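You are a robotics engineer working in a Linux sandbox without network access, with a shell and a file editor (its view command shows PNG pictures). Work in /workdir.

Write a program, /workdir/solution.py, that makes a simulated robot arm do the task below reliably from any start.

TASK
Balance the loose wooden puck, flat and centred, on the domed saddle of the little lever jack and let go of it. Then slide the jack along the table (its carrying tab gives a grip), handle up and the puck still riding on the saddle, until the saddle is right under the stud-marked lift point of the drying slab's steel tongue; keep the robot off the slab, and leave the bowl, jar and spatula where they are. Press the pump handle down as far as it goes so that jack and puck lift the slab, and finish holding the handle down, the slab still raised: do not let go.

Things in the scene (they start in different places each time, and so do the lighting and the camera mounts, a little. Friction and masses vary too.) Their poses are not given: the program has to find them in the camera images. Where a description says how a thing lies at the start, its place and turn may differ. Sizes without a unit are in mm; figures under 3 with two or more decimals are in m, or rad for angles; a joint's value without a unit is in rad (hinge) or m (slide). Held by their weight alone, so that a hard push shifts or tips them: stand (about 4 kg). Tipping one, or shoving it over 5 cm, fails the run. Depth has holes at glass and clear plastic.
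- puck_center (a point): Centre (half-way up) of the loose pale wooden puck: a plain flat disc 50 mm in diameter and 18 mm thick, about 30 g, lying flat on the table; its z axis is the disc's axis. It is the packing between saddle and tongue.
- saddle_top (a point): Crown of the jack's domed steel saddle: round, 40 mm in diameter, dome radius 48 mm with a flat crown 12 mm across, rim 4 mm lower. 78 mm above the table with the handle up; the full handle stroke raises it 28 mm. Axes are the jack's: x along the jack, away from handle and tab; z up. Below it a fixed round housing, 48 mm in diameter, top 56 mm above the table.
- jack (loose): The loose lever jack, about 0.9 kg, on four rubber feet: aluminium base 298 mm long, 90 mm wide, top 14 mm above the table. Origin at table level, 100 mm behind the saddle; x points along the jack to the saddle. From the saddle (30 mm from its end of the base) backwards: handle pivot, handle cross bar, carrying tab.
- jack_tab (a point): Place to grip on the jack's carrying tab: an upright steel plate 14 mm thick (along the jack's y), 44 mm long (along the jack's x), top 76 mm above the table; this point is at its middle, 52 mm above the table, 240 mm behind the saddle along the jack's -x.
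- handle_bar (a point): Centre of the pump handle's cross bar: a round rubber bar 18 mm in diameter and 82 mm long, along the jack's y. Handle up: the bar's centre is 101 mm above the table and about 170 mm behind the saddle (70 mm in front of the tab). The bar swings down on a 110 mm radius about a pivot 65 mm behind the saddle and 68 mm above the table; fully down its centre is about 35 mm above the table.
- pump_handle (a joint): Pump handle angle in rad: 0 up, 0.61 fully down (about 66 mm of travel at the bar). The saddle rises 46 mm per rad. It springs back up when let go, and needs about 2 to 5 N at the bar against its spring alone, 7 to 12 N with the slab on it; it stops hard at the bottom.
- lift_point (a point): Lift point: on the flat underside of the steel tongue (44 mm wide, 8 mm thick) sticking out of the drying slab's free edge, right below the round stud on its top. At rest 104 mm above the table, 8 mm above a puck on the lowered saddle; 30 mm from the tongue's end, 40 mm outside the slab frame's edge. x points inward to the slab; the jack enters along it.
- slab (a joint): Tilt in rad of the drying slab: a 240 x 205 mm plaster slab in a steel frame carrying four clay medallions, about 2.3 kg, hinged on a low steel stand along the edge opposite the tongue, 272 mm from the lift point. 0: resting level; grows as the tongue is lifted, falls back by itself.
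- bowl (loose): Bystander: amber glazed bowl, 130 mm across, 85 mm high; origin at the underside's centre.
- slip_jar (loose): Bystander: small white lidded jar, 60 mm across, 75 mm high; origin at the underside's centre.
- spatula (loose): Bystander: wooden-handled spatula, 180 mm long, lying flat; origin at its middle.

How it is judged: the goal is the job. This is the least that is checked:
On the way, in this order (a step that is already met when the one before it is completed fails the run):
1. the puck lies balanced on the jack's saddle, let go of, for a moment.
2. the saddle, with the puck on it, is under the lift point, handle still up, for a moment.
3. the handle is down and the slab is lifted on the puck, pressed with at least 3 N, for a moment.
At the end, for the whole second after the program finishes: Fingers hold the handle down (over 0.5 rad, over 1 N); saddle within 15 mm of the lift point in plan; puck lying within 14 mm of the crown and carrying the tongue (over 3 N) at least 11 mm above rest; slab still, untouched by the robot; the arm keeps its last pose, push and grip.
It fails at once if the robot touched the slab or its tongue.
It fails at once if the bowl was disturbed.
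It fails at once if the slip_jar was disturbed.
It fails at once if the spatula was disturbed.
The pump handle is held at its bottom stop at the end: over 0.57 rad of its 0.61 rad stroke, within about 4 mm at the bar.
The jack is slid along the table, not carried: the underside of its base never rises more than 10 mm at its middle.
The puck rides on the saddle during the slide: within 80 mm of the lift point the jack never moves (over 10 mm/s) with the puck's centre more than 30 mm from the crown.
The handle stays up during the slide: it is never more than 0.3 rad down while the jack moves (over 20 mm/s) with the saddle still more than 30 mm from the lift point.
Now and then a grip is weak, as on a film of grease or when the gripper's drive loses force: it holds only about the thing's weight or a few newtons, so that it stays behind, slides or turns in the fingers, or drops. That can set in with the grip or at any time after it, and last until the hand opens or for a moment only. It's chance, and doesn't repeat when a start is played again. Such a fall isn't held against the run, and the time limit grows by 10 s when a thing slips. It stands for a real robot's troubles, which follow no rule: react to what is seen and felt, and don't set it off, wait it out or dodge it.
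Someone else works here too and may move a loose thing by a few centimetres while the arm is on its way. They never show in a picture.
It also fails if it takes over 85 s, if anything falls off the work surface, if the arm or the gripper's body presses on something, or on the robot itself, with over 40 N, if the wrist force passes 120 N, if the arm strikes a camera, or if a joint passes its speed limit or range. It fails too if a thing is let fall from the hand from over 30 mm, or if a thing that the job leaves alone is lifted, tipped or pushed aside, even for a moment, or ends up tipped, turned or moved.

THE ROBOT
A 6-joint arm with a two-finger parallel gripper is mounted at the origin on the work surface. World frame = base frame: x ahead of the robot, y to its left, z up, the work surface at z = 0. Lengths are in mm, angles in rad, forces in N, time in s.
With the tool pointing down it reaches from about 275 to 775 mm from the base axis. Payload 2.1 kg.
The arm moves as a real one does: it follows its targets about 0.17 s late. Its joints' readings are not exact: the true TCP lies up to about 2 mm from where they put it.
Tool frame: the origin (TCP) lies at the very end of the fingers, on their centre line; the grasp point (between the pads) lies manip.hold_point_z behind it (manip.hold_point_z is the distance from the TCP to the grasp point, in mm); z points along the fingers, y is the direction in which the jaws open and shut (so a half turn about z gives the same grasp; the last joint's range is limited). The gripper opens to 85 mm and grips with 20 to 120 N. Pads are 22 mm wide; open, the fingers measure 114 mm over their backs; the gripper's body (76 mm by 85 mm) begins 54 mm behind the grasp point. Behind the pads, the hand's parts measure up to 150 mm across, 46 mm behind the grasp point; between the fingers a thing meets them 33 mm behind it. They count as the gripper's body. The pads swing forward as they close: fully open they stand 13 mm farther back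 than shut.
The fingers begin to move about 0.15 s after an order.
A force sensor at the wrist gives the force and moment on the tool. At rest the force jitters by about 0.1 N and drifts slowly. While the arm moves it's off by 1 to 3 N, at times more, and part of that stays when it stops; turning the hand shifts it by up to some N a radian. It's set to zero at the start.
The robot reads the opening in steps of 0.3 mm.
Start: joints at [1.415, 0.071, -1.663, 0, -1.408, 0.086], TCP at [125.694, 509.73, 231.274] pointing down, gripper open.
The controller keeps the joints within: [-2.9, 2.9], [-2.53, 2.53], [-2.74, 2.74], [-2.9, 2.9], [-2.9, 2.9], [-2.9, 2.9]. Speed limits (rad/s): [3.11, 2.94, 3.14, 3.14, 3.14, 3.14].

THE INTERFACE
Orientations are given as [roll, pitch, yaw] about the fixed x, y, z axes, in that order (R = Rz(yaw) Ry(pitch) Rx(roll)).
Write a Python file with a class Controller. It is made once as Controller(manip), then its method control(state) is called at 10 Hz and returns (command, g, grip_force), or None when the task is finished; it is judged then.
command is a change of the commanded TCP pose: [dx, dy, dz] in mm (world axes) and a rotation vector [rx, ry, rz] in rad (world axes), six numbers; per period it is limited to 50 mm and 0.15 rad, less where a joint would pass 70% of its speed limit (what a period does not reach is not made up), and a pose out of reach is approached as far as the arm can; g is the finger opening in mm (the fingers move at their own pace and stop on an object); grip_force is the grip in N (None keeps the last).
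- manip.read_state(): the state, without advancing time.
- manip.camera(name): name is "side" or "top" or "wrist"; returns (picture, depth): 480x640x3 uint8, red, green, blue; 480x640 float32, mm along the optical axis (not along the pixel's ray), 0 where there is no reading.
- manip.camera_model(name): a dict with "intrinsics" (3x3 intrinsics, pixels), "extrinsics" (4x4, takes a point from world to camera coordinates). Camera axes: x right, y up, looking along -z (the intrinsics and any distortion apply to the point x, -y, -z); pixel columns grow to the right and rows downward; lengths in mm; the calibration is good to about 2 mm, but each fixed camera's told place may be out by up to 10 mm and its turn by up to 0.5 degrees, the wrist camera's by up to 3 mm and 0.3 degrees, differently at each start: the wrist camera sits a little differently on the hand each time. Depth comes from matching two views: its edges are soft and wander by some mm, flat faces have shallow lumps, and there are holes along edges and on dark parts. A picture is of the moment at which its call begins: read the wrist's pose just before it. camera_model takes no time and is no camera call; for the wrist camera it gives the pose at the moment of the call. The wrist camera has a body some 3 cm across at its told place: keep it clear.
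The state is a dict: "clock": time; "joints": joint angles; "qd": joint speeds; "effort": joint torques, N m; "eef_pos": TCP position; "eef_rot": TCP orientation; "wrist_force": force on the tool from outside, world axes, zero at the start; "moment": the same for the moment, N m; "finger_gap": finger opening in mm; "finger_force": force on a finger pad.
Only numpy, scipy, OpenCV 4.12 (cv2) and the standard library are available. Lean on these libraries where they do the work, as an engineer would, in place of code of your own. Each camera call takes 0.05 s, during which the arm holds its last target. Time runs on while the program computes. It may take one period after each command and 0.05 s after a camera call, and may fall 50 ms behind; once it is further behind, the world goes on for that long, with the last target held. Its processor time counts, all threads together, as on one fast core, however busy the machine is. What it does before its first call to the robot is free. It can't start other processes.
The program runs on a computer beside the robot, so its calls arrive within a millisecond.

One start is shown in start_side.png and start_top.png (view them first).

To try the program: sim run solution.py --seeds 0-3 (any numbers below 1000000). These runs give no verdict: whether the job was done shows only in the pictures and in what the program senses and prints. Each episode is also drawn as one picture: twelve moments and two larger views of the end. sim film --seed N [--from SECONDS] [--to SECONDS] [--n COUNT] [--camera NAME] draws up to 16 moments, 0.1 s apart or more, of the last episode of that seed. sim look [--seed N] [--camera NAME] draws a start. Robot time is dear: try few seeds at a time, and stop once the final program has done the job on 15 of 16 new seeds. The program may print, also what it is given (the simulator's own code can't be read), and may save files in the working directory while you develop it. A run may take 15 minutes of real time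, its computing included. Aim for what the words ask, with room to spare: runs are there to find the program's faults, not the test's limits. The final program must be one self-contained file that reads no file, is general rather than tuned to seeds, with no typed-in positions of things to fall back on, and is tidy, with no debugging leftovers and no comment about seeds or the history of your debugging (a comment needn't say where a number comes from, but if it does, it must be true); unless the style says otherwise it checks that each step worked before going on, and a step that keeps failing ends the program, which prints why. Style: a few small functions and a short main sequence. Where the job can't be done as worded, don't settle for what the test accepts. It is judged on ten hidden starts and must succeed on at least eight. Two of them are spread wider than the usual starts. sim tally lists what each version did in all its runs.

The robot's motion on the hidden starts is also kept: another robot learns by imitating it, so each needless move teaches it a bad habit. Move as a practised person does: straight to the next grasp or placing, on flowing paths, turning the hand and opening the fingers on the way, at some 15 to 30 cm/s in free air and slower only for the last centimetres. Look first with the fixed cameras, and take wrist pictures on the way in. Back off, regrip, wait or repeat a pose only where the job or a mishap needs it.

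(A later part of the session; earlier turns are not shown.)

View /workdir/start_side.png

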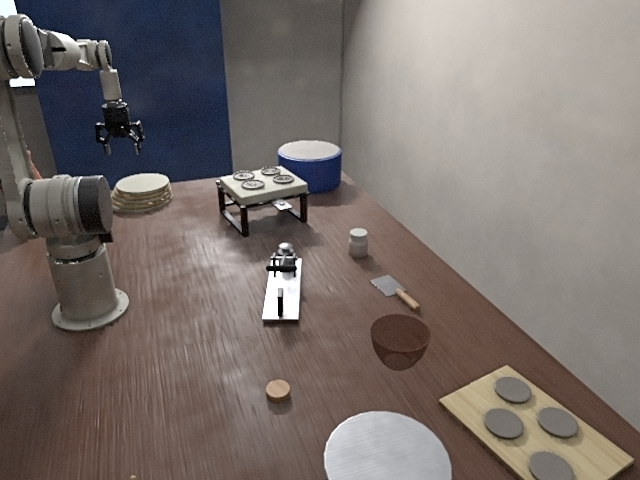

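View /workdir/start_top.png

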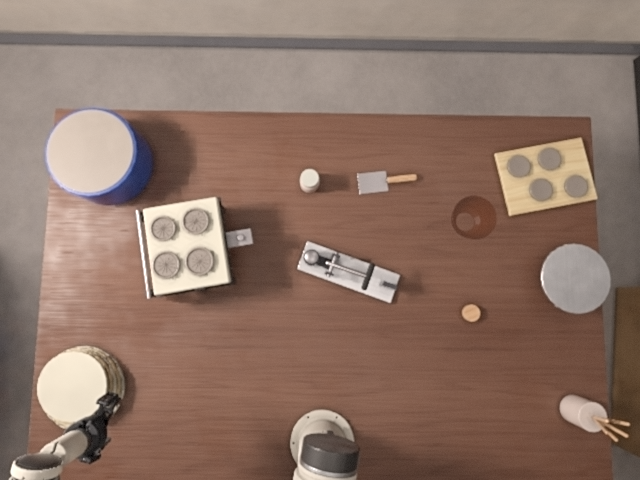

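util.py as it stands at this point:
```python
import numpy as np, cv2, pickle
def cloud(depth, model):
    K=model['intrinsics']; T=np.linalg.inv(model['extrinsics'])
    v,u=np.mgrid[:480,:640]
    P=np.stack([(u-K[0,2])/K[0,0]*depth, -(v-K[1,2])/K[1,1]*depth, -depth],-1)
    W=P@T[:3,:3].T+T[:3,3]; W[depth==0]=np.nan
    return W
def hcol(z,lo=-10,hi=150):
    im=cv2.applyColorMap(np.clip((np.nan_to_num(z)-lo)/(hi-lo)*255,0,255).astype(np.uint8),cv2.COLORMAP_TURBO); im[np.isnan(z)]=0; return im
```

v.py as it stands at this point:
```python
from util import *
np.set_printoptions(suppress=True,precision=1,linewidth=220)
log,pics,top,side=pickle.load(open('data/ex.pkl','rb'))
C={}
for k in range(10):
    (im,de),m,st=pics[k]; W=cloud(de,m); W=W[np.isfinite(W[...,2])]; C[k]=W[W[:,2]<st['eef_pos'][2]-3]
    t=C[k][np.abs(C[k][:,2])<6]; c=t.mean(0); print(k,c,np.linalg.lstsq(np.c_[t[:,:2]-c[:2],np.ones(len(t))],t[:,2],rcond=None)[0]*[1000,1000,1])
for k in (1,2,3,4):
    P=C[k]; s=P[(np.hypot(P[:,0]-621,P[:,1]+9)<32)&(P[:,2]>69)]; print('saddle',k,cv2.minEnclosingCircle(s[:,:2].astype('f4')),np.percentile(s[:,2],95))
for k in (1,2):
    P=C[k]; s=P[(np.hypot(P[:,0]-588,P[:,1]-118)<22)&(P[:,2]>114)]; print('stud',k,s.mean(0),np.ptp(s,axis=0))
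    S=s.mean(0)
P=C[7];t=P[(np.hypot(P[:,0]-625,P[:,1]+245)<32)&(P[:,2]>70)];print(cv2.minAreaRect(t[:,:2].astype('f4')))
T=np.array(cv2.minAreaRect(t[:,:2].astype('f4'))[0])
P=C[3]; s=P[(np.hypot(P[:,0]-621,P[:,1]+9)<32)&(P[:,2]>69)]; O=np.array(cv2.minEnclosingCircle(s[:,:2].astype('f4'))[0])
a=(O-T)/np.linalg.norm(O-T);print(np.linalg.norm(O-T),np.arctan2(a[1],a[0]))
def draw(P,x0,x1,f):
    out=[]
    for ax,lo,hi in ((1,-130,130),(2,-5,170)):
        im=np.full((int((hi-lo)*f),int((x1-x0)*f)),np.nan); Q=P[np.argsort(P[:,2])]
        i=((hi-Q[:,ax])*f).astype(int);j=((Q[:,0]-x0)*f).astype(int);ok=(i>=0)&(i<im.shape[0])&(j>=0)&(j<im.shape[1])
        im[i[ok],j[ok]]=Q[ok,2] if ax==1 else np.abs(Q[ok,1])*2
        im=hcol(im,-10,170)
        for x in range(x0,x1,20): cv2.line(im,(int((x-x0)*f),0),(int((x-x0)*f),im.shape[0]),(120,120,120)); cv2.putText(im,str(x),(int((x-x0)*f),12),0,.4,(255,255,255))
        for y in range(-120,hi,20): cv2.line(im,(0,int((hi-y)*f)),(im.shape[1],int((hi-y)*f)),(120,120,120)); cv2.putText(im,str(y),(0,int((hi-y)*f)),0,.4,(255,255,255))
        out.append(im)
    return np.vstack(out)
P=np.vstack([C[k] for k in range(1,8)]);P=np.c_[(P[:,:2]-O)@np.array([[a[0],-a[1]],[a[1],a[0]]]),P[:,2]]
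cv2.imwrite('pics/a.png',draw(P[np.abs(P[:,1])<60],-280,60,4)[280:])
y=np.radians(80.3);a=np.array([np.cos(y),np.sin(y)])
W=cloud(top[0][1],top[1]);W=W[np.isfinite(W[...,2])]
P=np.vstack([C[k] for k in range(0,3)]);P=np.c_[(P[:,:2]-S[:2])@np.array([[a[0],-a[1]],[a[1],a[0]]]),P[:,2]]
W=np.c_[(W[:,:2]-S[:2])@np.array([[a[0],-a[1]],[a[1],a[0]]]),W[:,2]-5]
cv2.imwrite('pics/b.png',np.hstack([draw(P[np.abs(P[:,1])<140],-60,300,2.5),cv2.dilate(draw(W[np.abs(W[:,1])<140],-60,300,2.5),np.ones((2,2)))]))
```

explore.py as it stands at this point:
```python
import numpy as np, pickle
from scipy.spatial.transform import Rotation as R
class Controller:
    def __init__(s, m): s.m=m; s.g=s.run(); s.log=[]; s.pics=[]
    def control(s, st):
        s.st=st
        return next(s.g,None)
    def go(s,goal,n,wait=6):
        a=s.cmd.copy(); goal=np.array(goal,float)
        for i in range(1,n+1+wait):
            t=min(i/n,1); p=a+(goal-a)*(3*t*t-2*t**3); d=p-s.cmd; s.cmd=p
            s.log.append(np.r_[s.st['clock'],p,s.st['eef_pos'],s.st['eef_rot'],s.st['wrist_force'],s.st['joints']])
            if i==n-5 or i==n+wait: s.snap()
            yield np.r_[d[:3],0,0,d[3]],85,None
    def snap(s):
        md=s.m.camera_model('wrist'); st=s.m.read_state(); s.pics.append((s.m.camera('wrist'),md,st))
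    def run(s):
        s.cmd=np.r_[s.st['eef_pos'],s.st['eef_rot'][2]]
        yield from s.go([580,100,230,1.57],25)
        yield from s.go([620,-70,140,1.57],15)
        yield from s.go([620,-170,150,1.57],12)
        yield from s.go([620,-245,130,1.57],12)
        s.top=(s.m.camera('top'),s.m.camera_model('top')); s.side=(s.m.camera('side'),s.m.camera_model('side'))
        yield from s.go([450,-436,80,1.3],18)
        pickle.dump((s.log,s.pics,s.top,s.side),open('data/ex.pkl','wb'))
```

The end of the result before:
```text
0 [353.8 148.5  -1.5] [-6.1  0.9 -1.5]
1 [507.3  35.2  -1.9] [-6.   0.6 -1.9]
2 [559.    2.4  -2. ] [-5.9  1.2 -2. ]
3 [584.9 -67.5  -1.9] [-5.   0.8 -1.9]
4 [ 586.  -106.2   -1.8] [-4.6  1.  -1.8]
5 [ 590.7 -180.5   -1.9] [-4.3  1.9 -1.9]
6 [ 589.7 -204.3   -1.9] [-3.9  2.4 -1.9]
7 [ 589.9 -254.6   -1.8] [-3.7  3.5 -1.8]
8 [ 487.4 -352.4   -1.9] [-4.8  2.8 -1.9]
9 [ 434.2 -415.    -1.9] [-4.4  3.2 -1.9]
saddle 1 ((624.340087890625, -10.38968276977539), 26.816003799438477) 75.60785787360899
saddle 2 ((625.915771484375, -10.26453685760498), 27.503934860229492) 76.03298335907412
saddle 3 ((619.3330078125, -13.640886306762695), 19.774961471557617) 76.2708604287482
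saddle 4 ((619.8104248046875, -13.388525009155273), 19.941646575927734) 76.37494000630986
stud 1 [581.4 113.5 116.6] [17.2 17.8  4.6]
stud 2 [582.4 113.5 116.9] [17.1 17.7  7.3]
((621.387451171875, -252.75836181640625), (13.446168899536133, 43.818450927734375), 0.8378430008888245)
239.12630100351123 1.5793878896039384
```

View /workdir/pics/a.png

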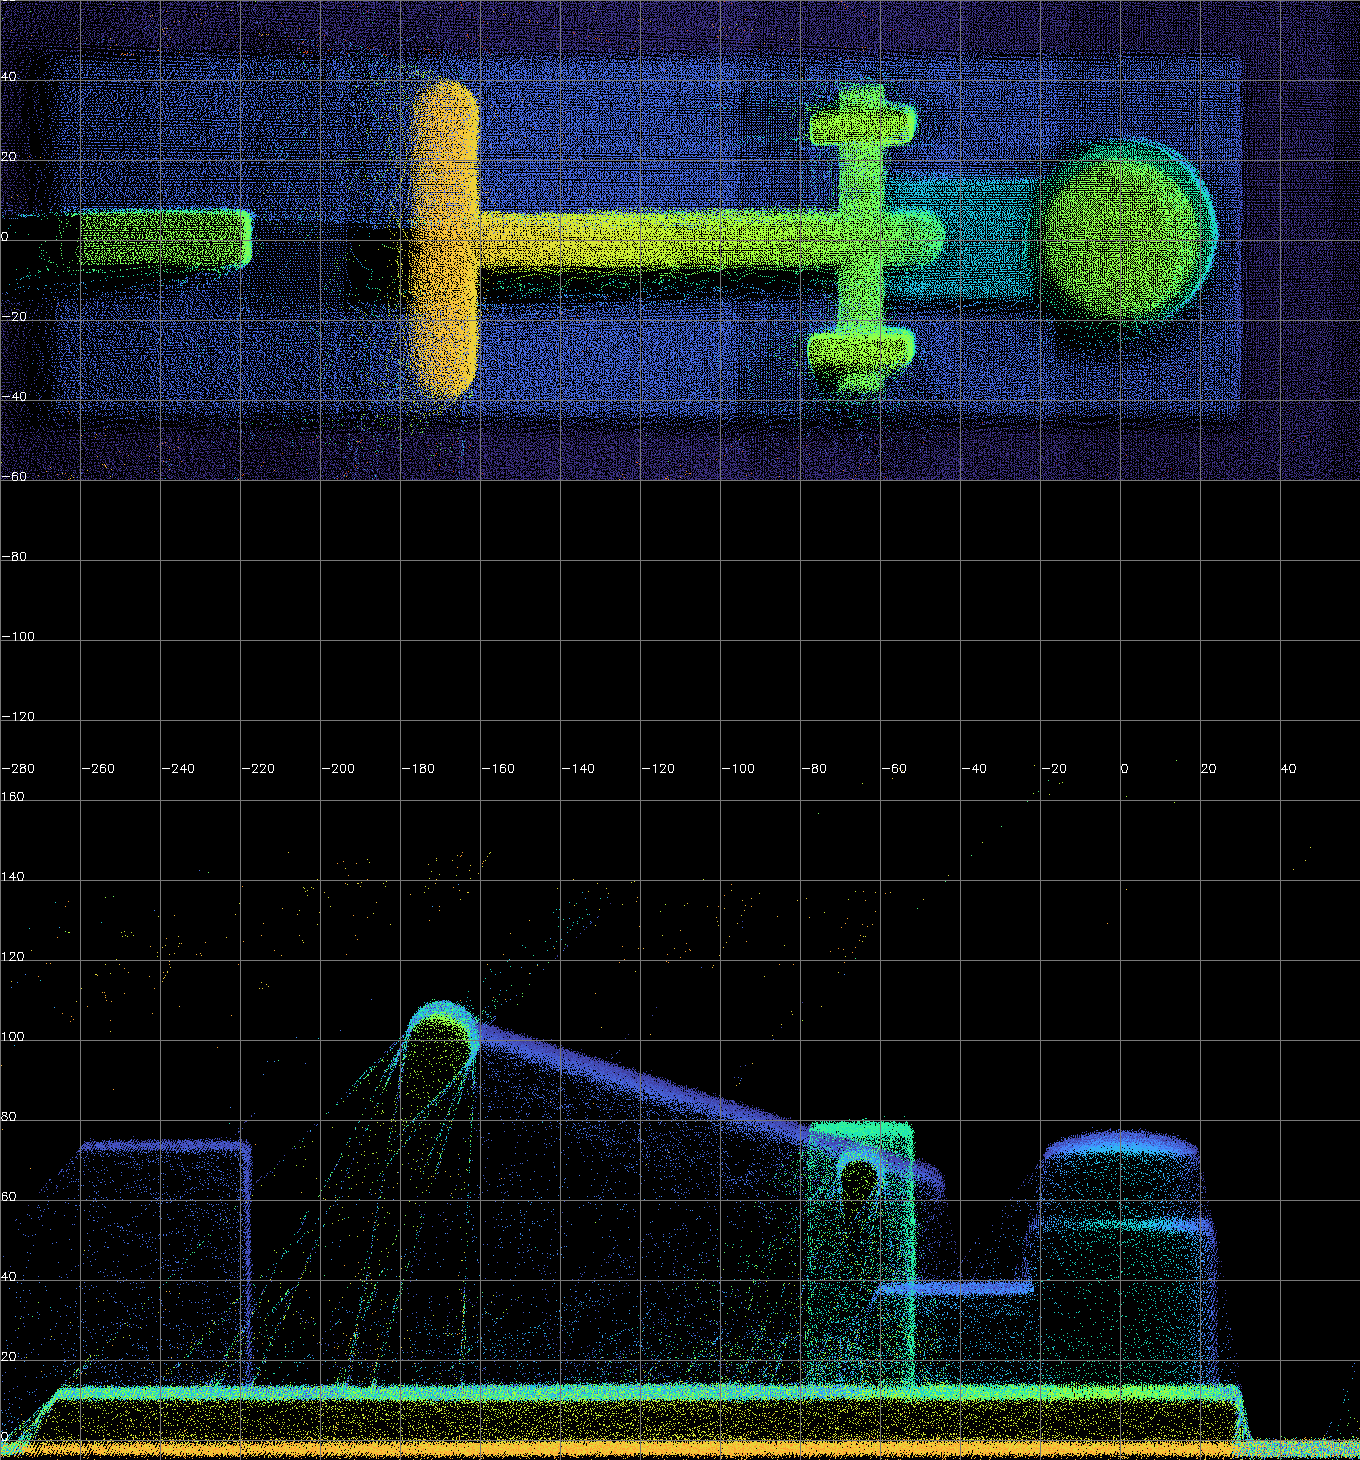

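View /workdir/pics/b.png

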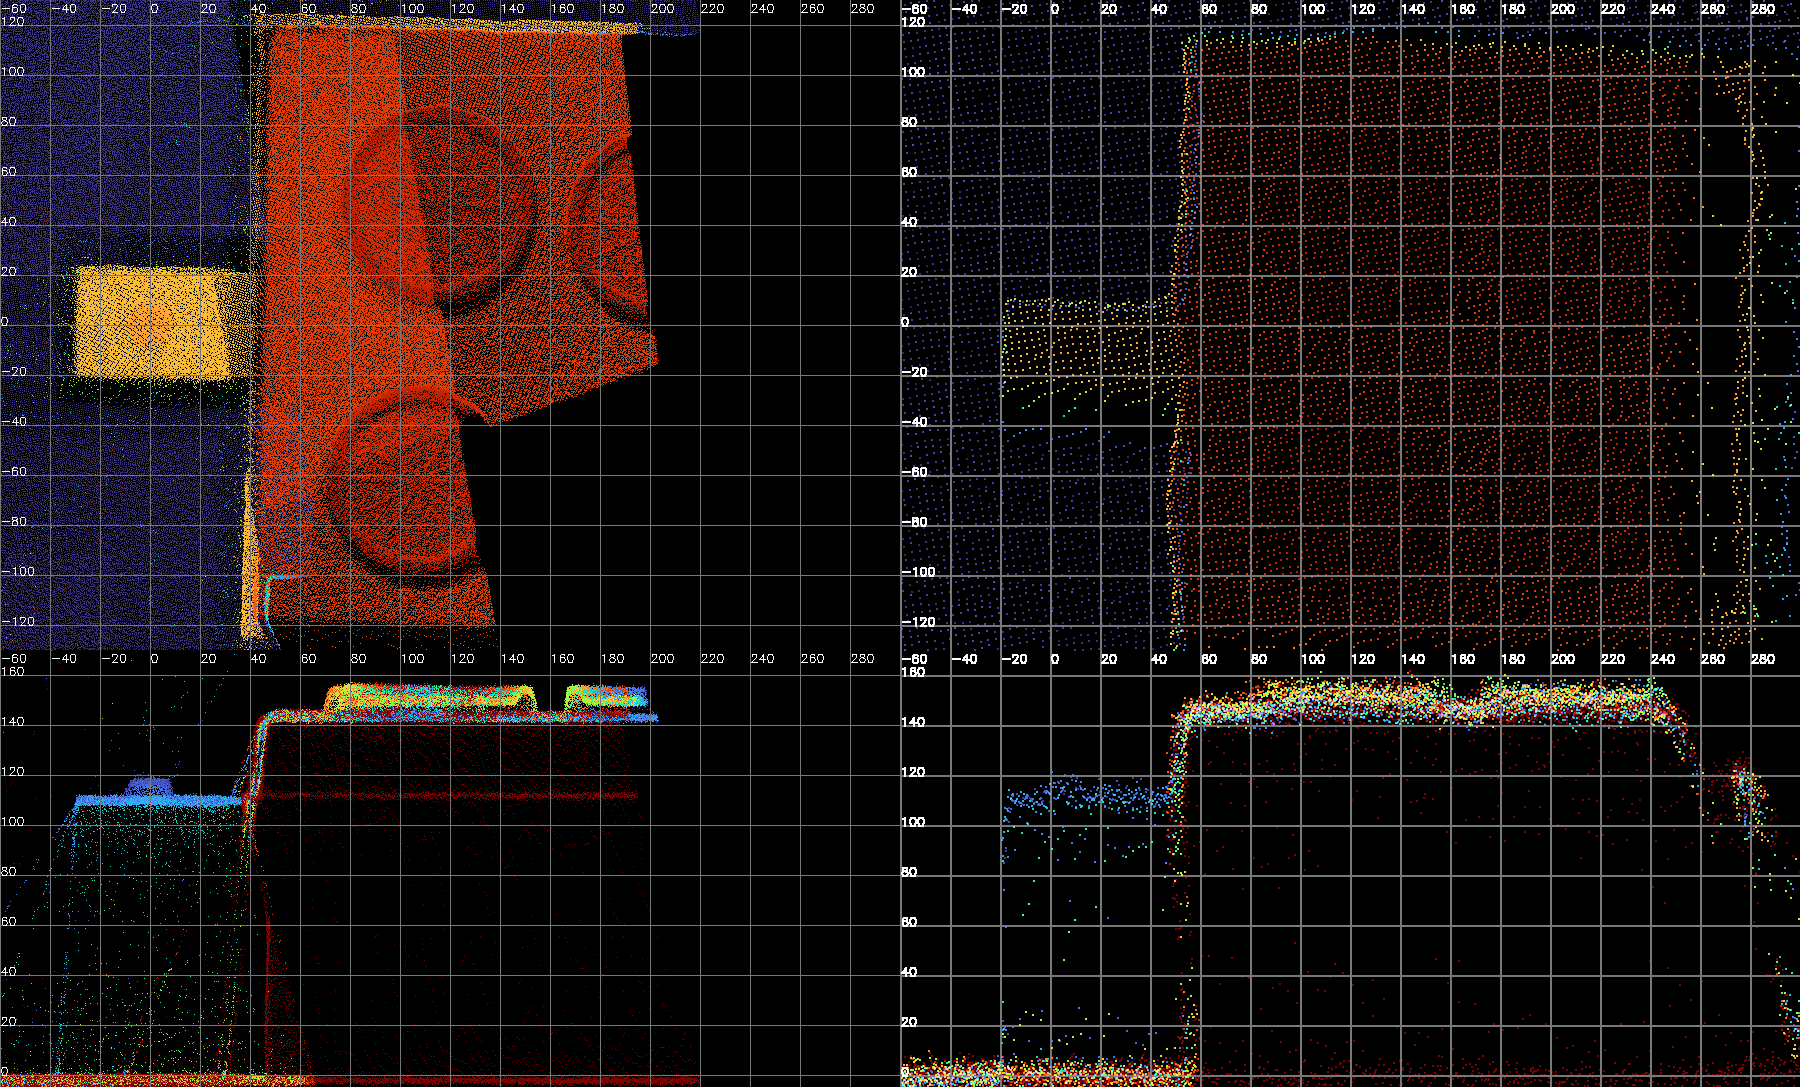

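```bash
cd /workdir; cat > solution.py <<'E'
"""Seat the puck on the jack's saddle, slide the jack under the slab's tongue and pump it up.

Units are mm, rad, N and s. A pose on the table is (x, y, yaw): the jack's has its origin
under the saddle, the slab's under the lift point. The hand always points down: (x, y, z, yaw).
"""
from collections import namedtuple
from itertools import product

import cv2
import numpy as np
from numpy.linalg import norm
from scipy.optimize import least_squares
from scipy.spatial import cKDTree
from scipy.spatial.transform import Rotation

PUCK_RADIUS, PUCK_HEIGHT = 25, 18
CROWN_Z, TONGUE_TOP, BOWL_HEIGHT = 78, 112, 85
PIVOT_X, PIVOT_Z, LEVER, BAR_RADIUS = -65, 68, 110, 9
BAR_X, BAR_UP_Z, BAR_DOWN_Z = -170, 101, 35
TAB_GRIP_X, TAB_GRIP_Z = -244, 38         # where the fingertips go on the carrying tab

SPEED, ACCEL, BRAKE = 270, 700, 350       # in free air
SLIDE_SPEED = 90
TURN_ARM = np.array([1, 1, 1, 300])       # turning the hand by 1 rad counts as 300 mm of travel
WRIST_RANGE = 2.75                        # usable turn of the last joint
PRESS_FORCE = 20
TRIES = 6


class Mishap(Exception):
    """A step did not work and is worth another try."""


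class Stuck(Exception):
    """The job cannot go on."""


# ---------------------------------------------------------------- geometry

def wrap(angle):
    return (angle + np.pi) % (2 * np.pi) - np.pi


def to_world(pose, points):
    """Points (..., 2 or 3) in the frame of a pose (..., 3), as world points; broadcasts."""
    x, y, yaw = np.moveaxis(np.asarray(pose), -1, 0)
    u, v, *z = np.moveaxis(np.asarray(points), -1, 0)
    c, s = np.cos(yaw), np.sin(yaw)
    return np.stack(np.broadcast_arrays(x + c * u - s * v, y + s * u + c * v, *z), -1)


def to_local(pose, points):
    shifted = np.array(points, float)
    shifted[..., :2] -= pose[:2]
    return to_world((0, 0, -pose[2]), shifted)


def signed_distance(excess):
    """Distance to a solid's surface, from how far a point exceeds it along each axis."""
    return norm(np.maximum(excess, 0), axis=-1) + np.minimum(excess.max(-1), 0)


def box(p, low, high):
    return signed_distance(np.maximum(np.subtract(low, p), p - high))


def post(p, radius, top):
    return signed_distance(np.c_[norm(p[:, :2], axis=1) - radius, p[:, 2] - top])


def rod(p, a, b, radius):
    axis = np.subtract(b, a)
    along = np.clip((p - a) @ axis / (axis @ axis), 0, 1)
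    return norm(p - a - along[:, None] * axis, axis=1) - radius


def jack_shape(p):
    """Signed distance to the jack, handle up, and the table round it."""
    p = np.c_[p[:, 0], abs(p[:, 1]), p[:, 2]]
    return np.min([
        p[:, 2],
        box(p, (-268, -45, -30), (30, 45, 14)),                                  # base
        post(p, 24, 56),                                                         # housing
        np.maximum(post(p, 20, CROWN_Z), post(p, 0, 30.4) - 48),                 # domed saddle
        box(p, (-61, -15, 0), (0, 15, 40)),                                      # link cover
        box(p, (-78, 24, 0), (-52, 32, 80)),                                     # pivot cheeks
        rod(p, (PIVOT_X, 0, PIVOT_Z), (PIVOT_X, 34, PIVOT_Z), 6),                # axle
        rod(p, (-51, 0, 63.6), (BAR_X, 0, BAR_UP_Z), 7),                         # lever
        rod(p, (BAR_X, 0, BAR_UP_Z), (BAR_X, 32, BAR_UP_Z), BAR_RADIUS),         # cross bar
        box(p, (-262, -7, 0), (-218, 7, 76))], 0)                                # tab


def slab_shape(p):
    """Signed distance to the resting slab and the table round it."""
    return np.min([
        p[:, 2],
        box(p, (-30, -22, 104), (45, 22, TONGUE_TOP)),                           # tongue
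        rod(p, (0, 0, 111), (0, 0, 112), 8),                                     # stud
        box(p, (40, -125, 100), (255, 125, 114)),                                # frame
        box(p, (45, -120, 104), (250, 120, 146))], 0)                            # plaster


Model = namedtuple("Model", "shape low high skin")


def make_model(shape, low, high, detail):
    """A shape, the plan rectangle round it and its skin: points on what shows from above,
    set closer together within the band of heights that has the telling detail."""
    def skin(step):
        grid = np.mgrid[low[0]:high[0]:step, low[1]:high[1]:step, 0:150].transpose(1, 2, 3, 0)
        columns = grid.reshape(-1, 150, 3).astype(float)
        solid = shape(columns.reshape(-1, 3)).reshape(-1, 150) <= 0
        return np.c_[columns[:, 0, :2], (solid * np.arange(150)).max(1)]
    fine, coarse = skin(6), skin(19)
    in_band = lambda p: (p[:, 2] > detail[0]) & (p[:, 2] < detail[1])
    return Model(shape, low, high, np.r_[fine[in_band(fine)], coarse[~in_band(coarse)]])


JACK = make_model(jack_shape, (-283, -57), (45, 58), (60, 125))
SLAB = make_model(slab_shape, (-50, -152), (245, 153), (60, 125))
NUDGES = np.array(list(product(range(-56, 57, 8), range(-56, 57, 8), np.linspace(-.3, .3, 7))))


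# ---------------------------------------------------------------- seeing

class View:
    """One picture as world points, with the camera's height and tilt corrected on the table."""

    def __init__(self, manip, name):
        model = manip.camera_model(name)
        self.tcp = np.array(manip.read_state()["eef_pos"])
        self.rgb, depth = manip.camera(name)
        self.K = np.array(model["intrinsics"]) * (1, -1, -1)
        pose = np.linalg.inv(model["extrinsics"])
        self.turn, self.eye = pose[:3, :3], pose[:3, 3]
        rows, cols = np.indices(depth.shape, np.float32)
        self.rays = np.dstack([cols, rows, np.ones_like(rows)]) @ np.linalg.inv(self.K).T
        seen = self.rays * np.where(depth > 0, depth, np.nan)[..., None]
        self.level(seen[::6, ::6].reshape(-1, 3) @ self.turn.T + self.eye)
        self.xyz = seen @ self.turn.T + self.eye

    def level(self, points):
        points = points[abs(points[:, 2]) < 25]
        if len(points) < 500:
            return
        basis = np.c_[points[:, :2] - self.eye[:2], np.ones(len(points))]
        plane = np.array([0, 0, np.median(points[:, 2])])
        for band in (8, 5, 4):
            table = abs(basis @ plane - points[:, 2]) < band
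            plane = np.linalg.lstsq(basis[table], points[table, 2], rcond=None)[0]
        self.turn = Rotation.from_rotvec([-plane[1], plane[0], 0]).as_matrix() @ self.turn
        self.eye = self.eye - (0, 0, plane[2])

    def rise_over(self, points):
        """How much higher than each point lies what is seen in its direction; NaN if unseen."""
        pixels = (points - self.eye) @ (self.turn @ self.K.T)
        cols, rows = (np.rint(pixels[..., i] / pixels[..., 2]).astype(int) for i in (0, 1))
        inside = (cols >= 0) & (cols < 640) & (rows >= 0) & (rows < 480)
        heights = self.xyz[rows * inside, cols * inside, 2]
        return np.where(inside, heights - points[..., 2], np.nan)


def agreement(view, model, poses):
    """For each pose, the shares of the skin that the view confirms and that it sees through."""
    rise = view.rise_over(to_world(poses[:, None], model.skin))
    return (abs(rise) < 8).mean(1), (rise < -8).mean(1)


def best_of(view, model, poses):
    confirmed, refuted = agreement(view, model, poses)
    return poses[np.argmax(confirmed - refuted)]


def refine(view, model, pose):
    """Fit the model's shape to the points round a pose; None if the view doesn't bear it out."""
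    points = view.xyz[::2, ::2] if view.eye[2] < 600 else view.xyz
    points = points[(points[..., 2] > -10) & (points[..., 2] < 160)]
    near = to_local(pose, points)
    points = points[np.all((near[:, :2] > model.low) & (near[:, :2] < model.high), 1)]
    if len(points) < 300:
        return None
    points = points[np.linspace(0, len(points) - 1, min(len(points), 2500)).astype(int)]
    pose = least_squares(lambda q: model.shape(to_local(q, points)), pose, loss="cauchy",
                         f_scale=2, x_scale=(1, 1, .01), xtol=1e-5, ftol=1e-5, max_nfev=10).x
    confirmed, refuted = agreement(view, model, pose[None])
    return pose if confirmed[0] > .25 and refuted[0] < .25 * confirmed[0] else None


def track(view, model, pose):
    """The pose of a thing last seen at `pose`, even if it has been nudged since; or None."""
    confirmed, refuted = agreement(view, model, pose[None])
    if refuted[0] > .2 * confirmed[0]:
        pose = best_of(view, model, pose + NUDGES)
    return refine(view, model, pose)


def search(view, model, mark_x):
    """Find a thing anywhere by its part that is about 110 mm high, at `mark_x` on its axis."""
    marks = view.xyz[abs(view.xyz[..., 2] - 111) < 8][:, :2]
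    cells, counts = np.unique(np.rint(marks / 16) * 16, axis=0, return_counts=True)
    cells = cells[counts > 5]
    poses = np.array([(x, y, yaw) for x, y in cells for yaw in np.arange(-np.pi, np.pi, .13)])
    poses[:, :2] = to_world(poses, (-mark_x, 0))
    return refine(view, model, best_of(view, model, best_of(view, model, poses) + NUDGES / 4))


Puck = namedtuple("Puck", "top tilt")     # centre of the upper face, and its slope


def find_puck(view):
    """The pale wooden disc of the right size that shows best in a view, or None."""
    hue, saturation, value = cv2.split(cv2.cvtColor(view.rgb, cv2.COLOR_RGB2HSV))
    ground = np.median(value[abs(view.xyz[..., 2]) < 5])
    pale = (hue > 7) & (hue < 32) & (saturation > 35) & (value > 1.25 * ground)
    count, labels, stats, _ = cv2.connectedComponentsWithStats(pale.astype(np.uint8))
    found = []
    for label in np.flatnonzero(stats[1:, cv2.CC_STAT_AREA] > 80) + 1:
        points = view.xyz[labels == label]
        points = points[np.isfinite(points[:, 2])]
        if len(points) < 60 or np.ptp(np.percentile(points[:, :2], (3, 97), axis=0), axis=0).max() > 75:
            continue
        basis = np.c_[points[:, :2], np.ones(len(points))]
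        face = abs(points[:, 2] - np.median(points[:, 2])) < 10
        noise = 1 + norm(points[0] - view.eye) / 300
        for band in (2 * noise, noise, noise):
            plane = np.linalg.lstsq(basis[face], points[face, 2], rcond=None)[0]
            face = abs(basis @ plane - points[:, 2]) < band
        if face.sum() < 50:
            continue
        rim = cv2.convexHull(points[face, :2].astype(np.float32))
        centre, radius = cv2.minEnclosingCircle(rim)
        fill = cv2.contourArea(rim) / (np.pi * radius ** 2)
        if abs(radius - PUCK_RADIUS) < 1 + noise and fill > .75:
            found.append((fill, Puck(np.r_[centre, plane @ (*centre, 1)], np.arctan(norm(plane[:2])))))
    return max(found, key=lambda f: f[0])[1] if found else None


def find_clutter(view, jack, puck):
    """Points on all that stands on the table, but for the jack, the puck and the arm."""
    def patches(mask, size):
        return cv2.morphologyEx(mask.astype(np.uint8), cv2.MORPH_OPEN, np.ones((size, size))) > 0
    z = view.xyz[..., 2]
    red, _, blue = cv2.split(view.rgb)
    raised = patches((z > 8) & (z < 200), 3)
    blade = patches((abs(z) < 12) & (blue > .92 * red), 7)
    rays = view.rays[patches(np.isnan(z), 5)] @ view.turn.T
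    glaze = view.eye + rays * (BOWL_HEIGHT - view.eye[2]) / rays[:, 2:]
    points = np.r_[view.xyz[raised | blade], glaze][::3]
    on_jack = box(to_local(jack, points), (-268, -45, 0), (30, 45, 110)) < 10
    on_puck = norm(points[:, :2] - puck.top[:2], axis=1) < PUCK_RADIUS + 10
    return points[~on_jack & ~on_puck]
E
cat > t.py <<'E'
from util import *
import time
t=time.time()
from solution import *
print('import',time.time()-t,len(JACK.skin),len(SLAB.skin))
np.set_printoptions(suppress=True,precision=3,linewidth=220)
class M:
    def __init__(s,pic,model,st): s.p,s.m,s.s=pic,model,st
    def camera(s,n): return s.p
    def camera_model(s,n): return s.m
    def read_state(s): return s.s
def T(f,*a):
    t=time.process_time();r=f(*a);print(f.__name__,'%.0fms'%((time.process_time()-t)*1e3),r if f not in(View,find_clutter) else '',end=' | ');return r
if __name__=='__main__':
  ims=[]
  for i in range(8):
    d=pickle.load(open(f'data/s{i}.pkl','rb'))
    v=T(View,M(*d['top'],d['state']),'top')
    j=T(search,v,JACK,BAR_X); s=T(search,v,SLAB,0); p=T(find_puck,v); c=T(find_clutter,v,j,p)
    print('\n  ',agreement(v,JACK,j[None]),agreement(v,SLAB,s[None]),to_local(s,j[:2]),wrap(j[2]-s[2]))
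    v2=View(M(d['top2'],d['top'][1],d['state']),'top'); print('   rep',track(v2,JACK,j+[30,-20,.1])-j,track(v2,SLAB,s+[5,5,0])-s, 'side',find_puck(View(M(*d['side'],d['state']),'side')))
    im=v.rgb[...,::-1].copy()
    for P,col in ((c,(0,0,255)),(to_world(j,JACK.skin[JACK.skin[:,2]>5]),(0,255,0)),(to_world(s,SLAB.skin[SLAB.skin[:,2]>5]),(255,0,0))):
        px=(P-v.eye)@v.turn@v.K.T; px=np.rint(px[:,:2]/px[:,2:]).astype(int).clip(0,[639,479]); im[px[:,1],px[:,0]]=col
    ims.append(im[100:400])
    if i==0: j0,s0=j,s
  cv2.imwrite('pics/a.png',np.vstack([np.hstack(ims[i:i+2]) for i in (0,2,4,6)]))
  log,pics,top,side=pickle.load(open('data/ex.pkl','rb'))
  for p in pics:
    v=View(M(*p),'wrist');print(v.tcp,end=' ');j=T(track,v,JACK,j0);T(track,v,SLAB,s0);T(find_puck,v);print(agreement(v,JACK,(j0 if j is None else j)[None]))
  v=View(M(*top,p[2]),'top');T(track,v,JACK,j0)
E
OMP_NUM_THREADS=1 OPENBLAS_NUM_THREADS=1 python3 t.py
```

View /workdir/pics/a.png

```text
import 1.4068453311920166 263 461
View 24ms  | search 509ms None | search 597ms [594.259 116.937   1.382] | find_puck 61ms Puck(top=array([ 452.842, -438.641,   16.821]), tilt=np.float64(0.05722981100914418)) | 
Traceback (most recent call last):
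  File "/workdir/t.py", line 19, in <module>
    j=T(search,v,JACK,BAR_X); s=T(search,v,SLAB,0); p=T(find_puck,v); c=T(find_clutter,v,j,p)
                                                                        ~^^^^^^^^^^^^^^^^^^^^
  File "/workdir/t.py", line 13, in T
    t=time.process_time();r=f(*a);print(f.__name__,'%.0fms'%((time.process_time()-t)*1e3),r if f not in(View,find_clutter) else '',end=' | ');return r
                            ~^^^^
  File "/workdir/solution.py", line 249, in find_clutter
    on_jack = box(to_local(jack, points), (-268, -45, 0), (30, 45, 110)) < 10
                  ~~~~~~~~^^^^^^^^^^^^^^
  File "/workdir/solution.py", line 54, in to_local
    shifted[..., :2] -= pose[:2]
                        ~~~~^^^^
TypeError: 'NoneType' object is not subscriptable
```

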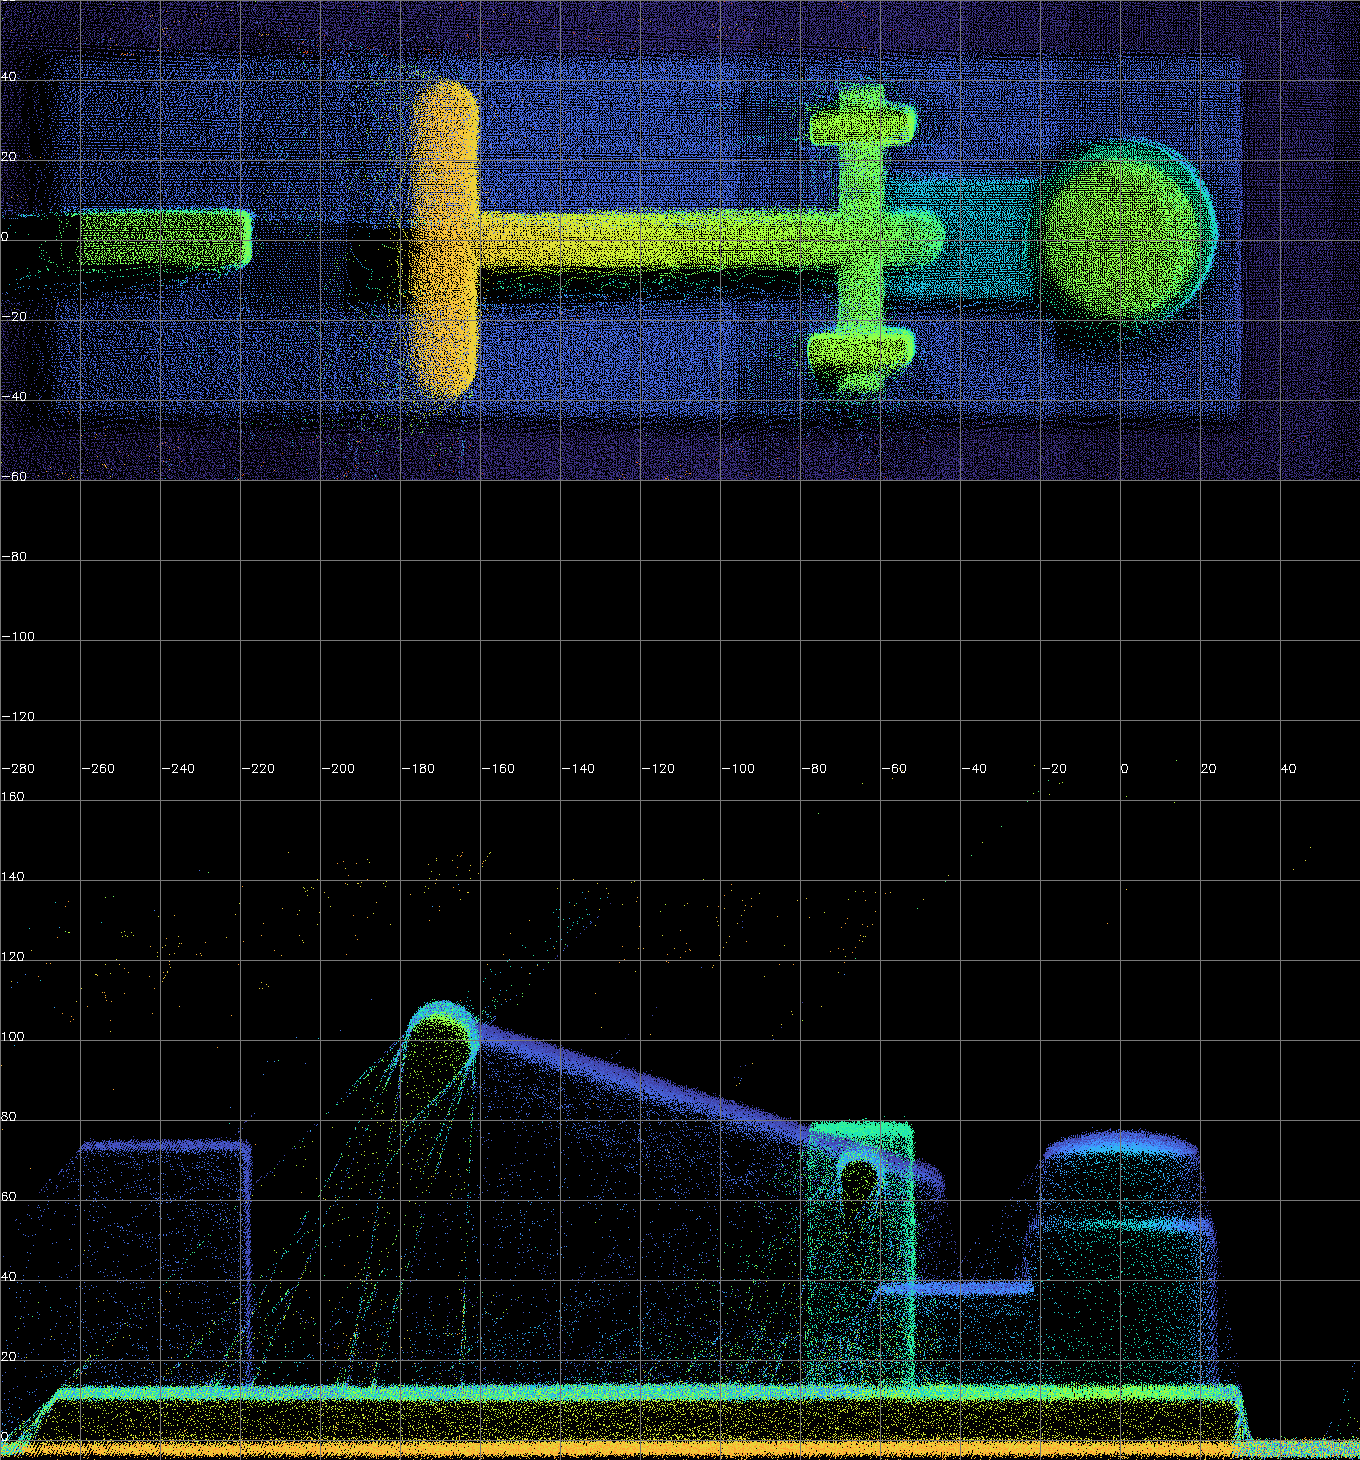

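```bash
cd /workdir; python3 - <<'E'
s=open('solution.py').read()
a=s.index('def agreement'); b=s.index('def refine')
s=s[:a]+'''def agreement(view, skin, poses):
    """For each pose, the shares of a skin that the view confirms and that it sees through."""
    rise = view.rise_over(to_world(poses[:, None].astype(np.float32), skin))
    sag = 7 + .3 * skin[:, 2]             # soft depth edges round off tall, thin parts
    return ((rise < 8) & (rise > -sag)).mean(1), (rise <= -sag).mean(1)


def best_of(view, model, poses):
    """The pose that fits best: a sample of the skin shortlists, all of it decides."""
    for skin, keep in ((model.skin[::8], 80), (model.skin, 1)):
        confirmed, refuted = agreement(view, skin, poses)
        poses = poses[np.argsort(refuted - confirmed)[:keep]]
    return poses[0]


'''+s[b:]
s=s.replace('agreement(view, model, pose[None])','agreement(view, model.skin, pose[None])')
s=s.replace('''    return Model(shape, low, high, np.r_[fine[in_band(fine)], coarse[~in_band(coarse)]])''','''    points = np.r_[fine[in_band(fine)], coarse[~in_band(coarse)]].astype(np.float32)
    return Model(shape, low, high, np.random.default_rng(0).permutation(points))''')
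open('solution.py','w').write(s)
E
sed -i 's/agreement(v,JACK,/agreement(v,JACK.skin,/g; s/agreement(v,SLAB,/agreement(v,SLAB.skin,/g' t.py
OMP_NUM_THREADS=1 OPENBLAS_NUM_THREADS=1 python3 t.py
```

```text
import 0.7838387489318848 263 461
View 22ms  | search 132ms [629.642 -11.815   1.581] | search 92ms [594.278 116.755   1.382] | find_puck 69ms Puck(top=array([ 452.842, -438.641,   16.821]), tilt=np.float64(0.05722981100914418)) | find_clutter 10ms  | 
   (array([0.848]), array([0.042])) (array([0.751]), array([0.009])) [-119.674  -58.814] 0.19839689710154262
   rep [-0.553  0.515  0.001] [-2.135  0.293 -0.01 ] side None
View 57ms  | search 154ms [435.719  43.771   1.774] | search 87ms [502.455 214.83    1.798] | find_puck 31ms Puck(top=array([ 475.947, -483.72 ,   15.619]), tilt=np.float64(0.08126981604097483)) | find_clutter 10ms  | 
   (array([0.909]), array([0.011])) (array([0.794]), array([0.022])) [-151.584  103.62 ] -0.024297871032981533
   rep [-0.369  0.249 -0.001] [0.126 0.471 0.005] side Puck(top=array([ 484.343, -490.8  ,   17.768]), tilt=np.float64(0.11614869277743387))
View 60ms  | search 131ms [700.526  58.799   1.407] | search 87ms [567.15  181.331   1.593] | find_puck 38ms Puck(top=array([ 390.883, -273.132,   16.709]), tilt=np.float64(0.05631818235908819)) | find_clutter 10ms  | 
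   (array([0.856]), array([0.03])) (array([0.746]), array([0.024])) [-125.452 -130.634] -0.18620409554388662
   rep [ 0.333 -0.392 -0.005] [-0.772  0.217 -0.008] side None
View 17ms  | search 144ms [668.832 -64.068   1.441] | search 101ms [521.926 217.653   1.779] | find_puck 28ms Puck(top=array([ 457.35 , -494.247,   15.883]), tilt=np.float64(0.028721241784621855)) | find_clutter 9ms  | 
   (array([0.848]), array([0.042])) (array([0.779]), array([0.022])) [-306.02   -85.439] -0.33790356618946493
   rep [-0.77  -0.362  0.005] [-0.371 -0.244 -0.004] side Puck(top=array([ 454.837, -480.774,   17.174]), tilt=np.float64(0.05451255334727527))
View 16ms  | search 139ms [491.926 111.859   1.853] | search 77ms [578.972 143.41    1.306] | find_puck 25ms Puck(top=array([ 522.303, -265.495,   14.278]), tilt=np.float64(0.06595746206987298)) | find_clutter 9ms  | 
   (array([0.871]), array([0.042])) (array([0.774]), array([0.03])) [-53.233  75.755] 0.5468170483214143
   rep [ 1.033 -0.811 -0.006] [ 0.25  -0.347  0.002] side None
View 17ms  | search 131ms [577.344 -79.931   1.135] | search 74ms [548.804 148.006   1.569] | find_puck 20ms Puck(top=array([ 490.371, -470.246,   16.777]), tilt=np.float64(0.0770573672587241)) | find_clutter 9ms  | 
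   (array([0.837]), array([0.03])) (array([0.735]), array([0.035])) [-227.876  -29.021] -0.4338537766891646
   rep [-0.589  0.427  0.006] [ 3.269 -2.098  0.017] side Puck(top=array([ 491.86 , -469.886,   17.527]), tilt=np.float64(0.05689265290876253))
View 30ms  | search 149ms [571.351 118.649   1.585] | search 79ms [582.971 177.073   1.691] | find_puck 30ms Puck(top=array([ 435.447, -411.249,   15.342]), tilt=np.float64(0.09360960335484568)) | find_clutter 9ms  | 
   (array([0.878]), array([0.019])) (array([0.742]), array([0.035])) [-56.607  18.55 ] -0.10593250507913243
   rep [ 0.201  0.053 -0.008] [ 2.121 -1.09   0.005] side Puck(top=array([ 443.742, -398.883,   14.919]), tilt=np.float64(0.14816625434232894))
View 16ms  | search 129ms [519.872 -88.059   1.683] | search 103ms [503.257 238.915   1.519] | find_puck 15ms Puck(top=array([ 482.579, -437.309,   15.649]), tilt=np.float64(0.06042610719144984)) | find_clutter 9ms  | 
   (array([0.909]), array([0.034])) (array([0.794]), array([0.037])) [-325.664  -33.636] 0.1644151323693439
   rep [ 1.029 -1.439  0.001] [ 0.801 -0.457 -0.001] side Puck(top=array([ 484.266, -429.861,   17.197]), tilt=np.float64(0.05793118269928721))
[479.928 190.282 231.26 ] track 82ms None | track 46ms [582.432 109.896   1.375] | find_puck 10ms None | (array([0.167]), array([0.015]))
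[579.854 100.428 230.369] track 91ms [619.453 -14.665   1.575] | track 42ms [584.836 113.047   1.377] | find_puck 12ms None | (array([0.513]), array([0.008]))
[600.011  15.411 185.173] track 95ms [620.025 -14.63    1.575] | track 54ms [584.018 113.641   1.372] | find_puck 10ms None | (array([0.586]), array([0.008]))
[620.113 -69.638 140.316] track 71ms [620.541 -13.905   1.573] | track 12ms None | find_puck 7ms None | (array([0.688]), array([0.011]))
[ 620.173 -101.917  143.244] track 73ms [620.399 -13.949   1.576] | track 7ms None | find_puck 9ms None | (array([0.833]), array([0.008]))
[ 620.087 -169.705  150.119] track 73ms [621.098 -13.938   1.573] | track 7ms None | find_puck 10ms None | (array([0.703]), array([0.011]))
[ 619.941 -193.908  143.633] track 71ms [621.111 -14.01    1.574] | track 7ms None | find_puck 10ms None | (array([0.635]), array([0.008]))
[ 620.118 -244.791  130.188] track 82ms [621.697 -14.24    1.574] | track 9ms None | find_puck 13ms None | (array([0.445]), array([0.004]))
[ 514.617 -363.87    99.235] track 109ms None | track 7ms None | find_puck 13ms None | (array([0.053]), array([0.004]))
[ 450.326 -435.762   80.167] track 8ms None | track 8ms None | find_puck 15ms Puck(top=array([ 445.046, -443.406,   17.921]), tilt=np.float64(0.0027534602416520574)) | (array([0.]), array([0.]))
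track 101ms [630.085 -10.363   1.576] |
```

```bash
cd /workdir; sim look --seed 8 --camera top; time (for i in $(seq 9 37); do sim look --seed $i --camera top >/dev/null; done); ls pics
```

View /workdir/pics/a.png

```text
picture: /workdir/pics/look_1.png
a.png
b.png
c.png
film_9_0.png
look_1.png
look_10.png
look_11.png
look_12.png
look_13.png
look_14.png
look_15.png
look_16.png
look_17.png
look_18.png
look_19.png
look_2.png
look_20.png
look_21.png
look_22.png
look_23.png
look_24.png
look_25.png
look_26.png
look_27.png
look_28.png
look_29.png
look_3.png
look_30.png
look_4.png
look_5.png
look_6.png
look_7.png
look_8.png
look_9.png

real	1m26.414s
user	0m1.147s
sys	0m0.407s
```

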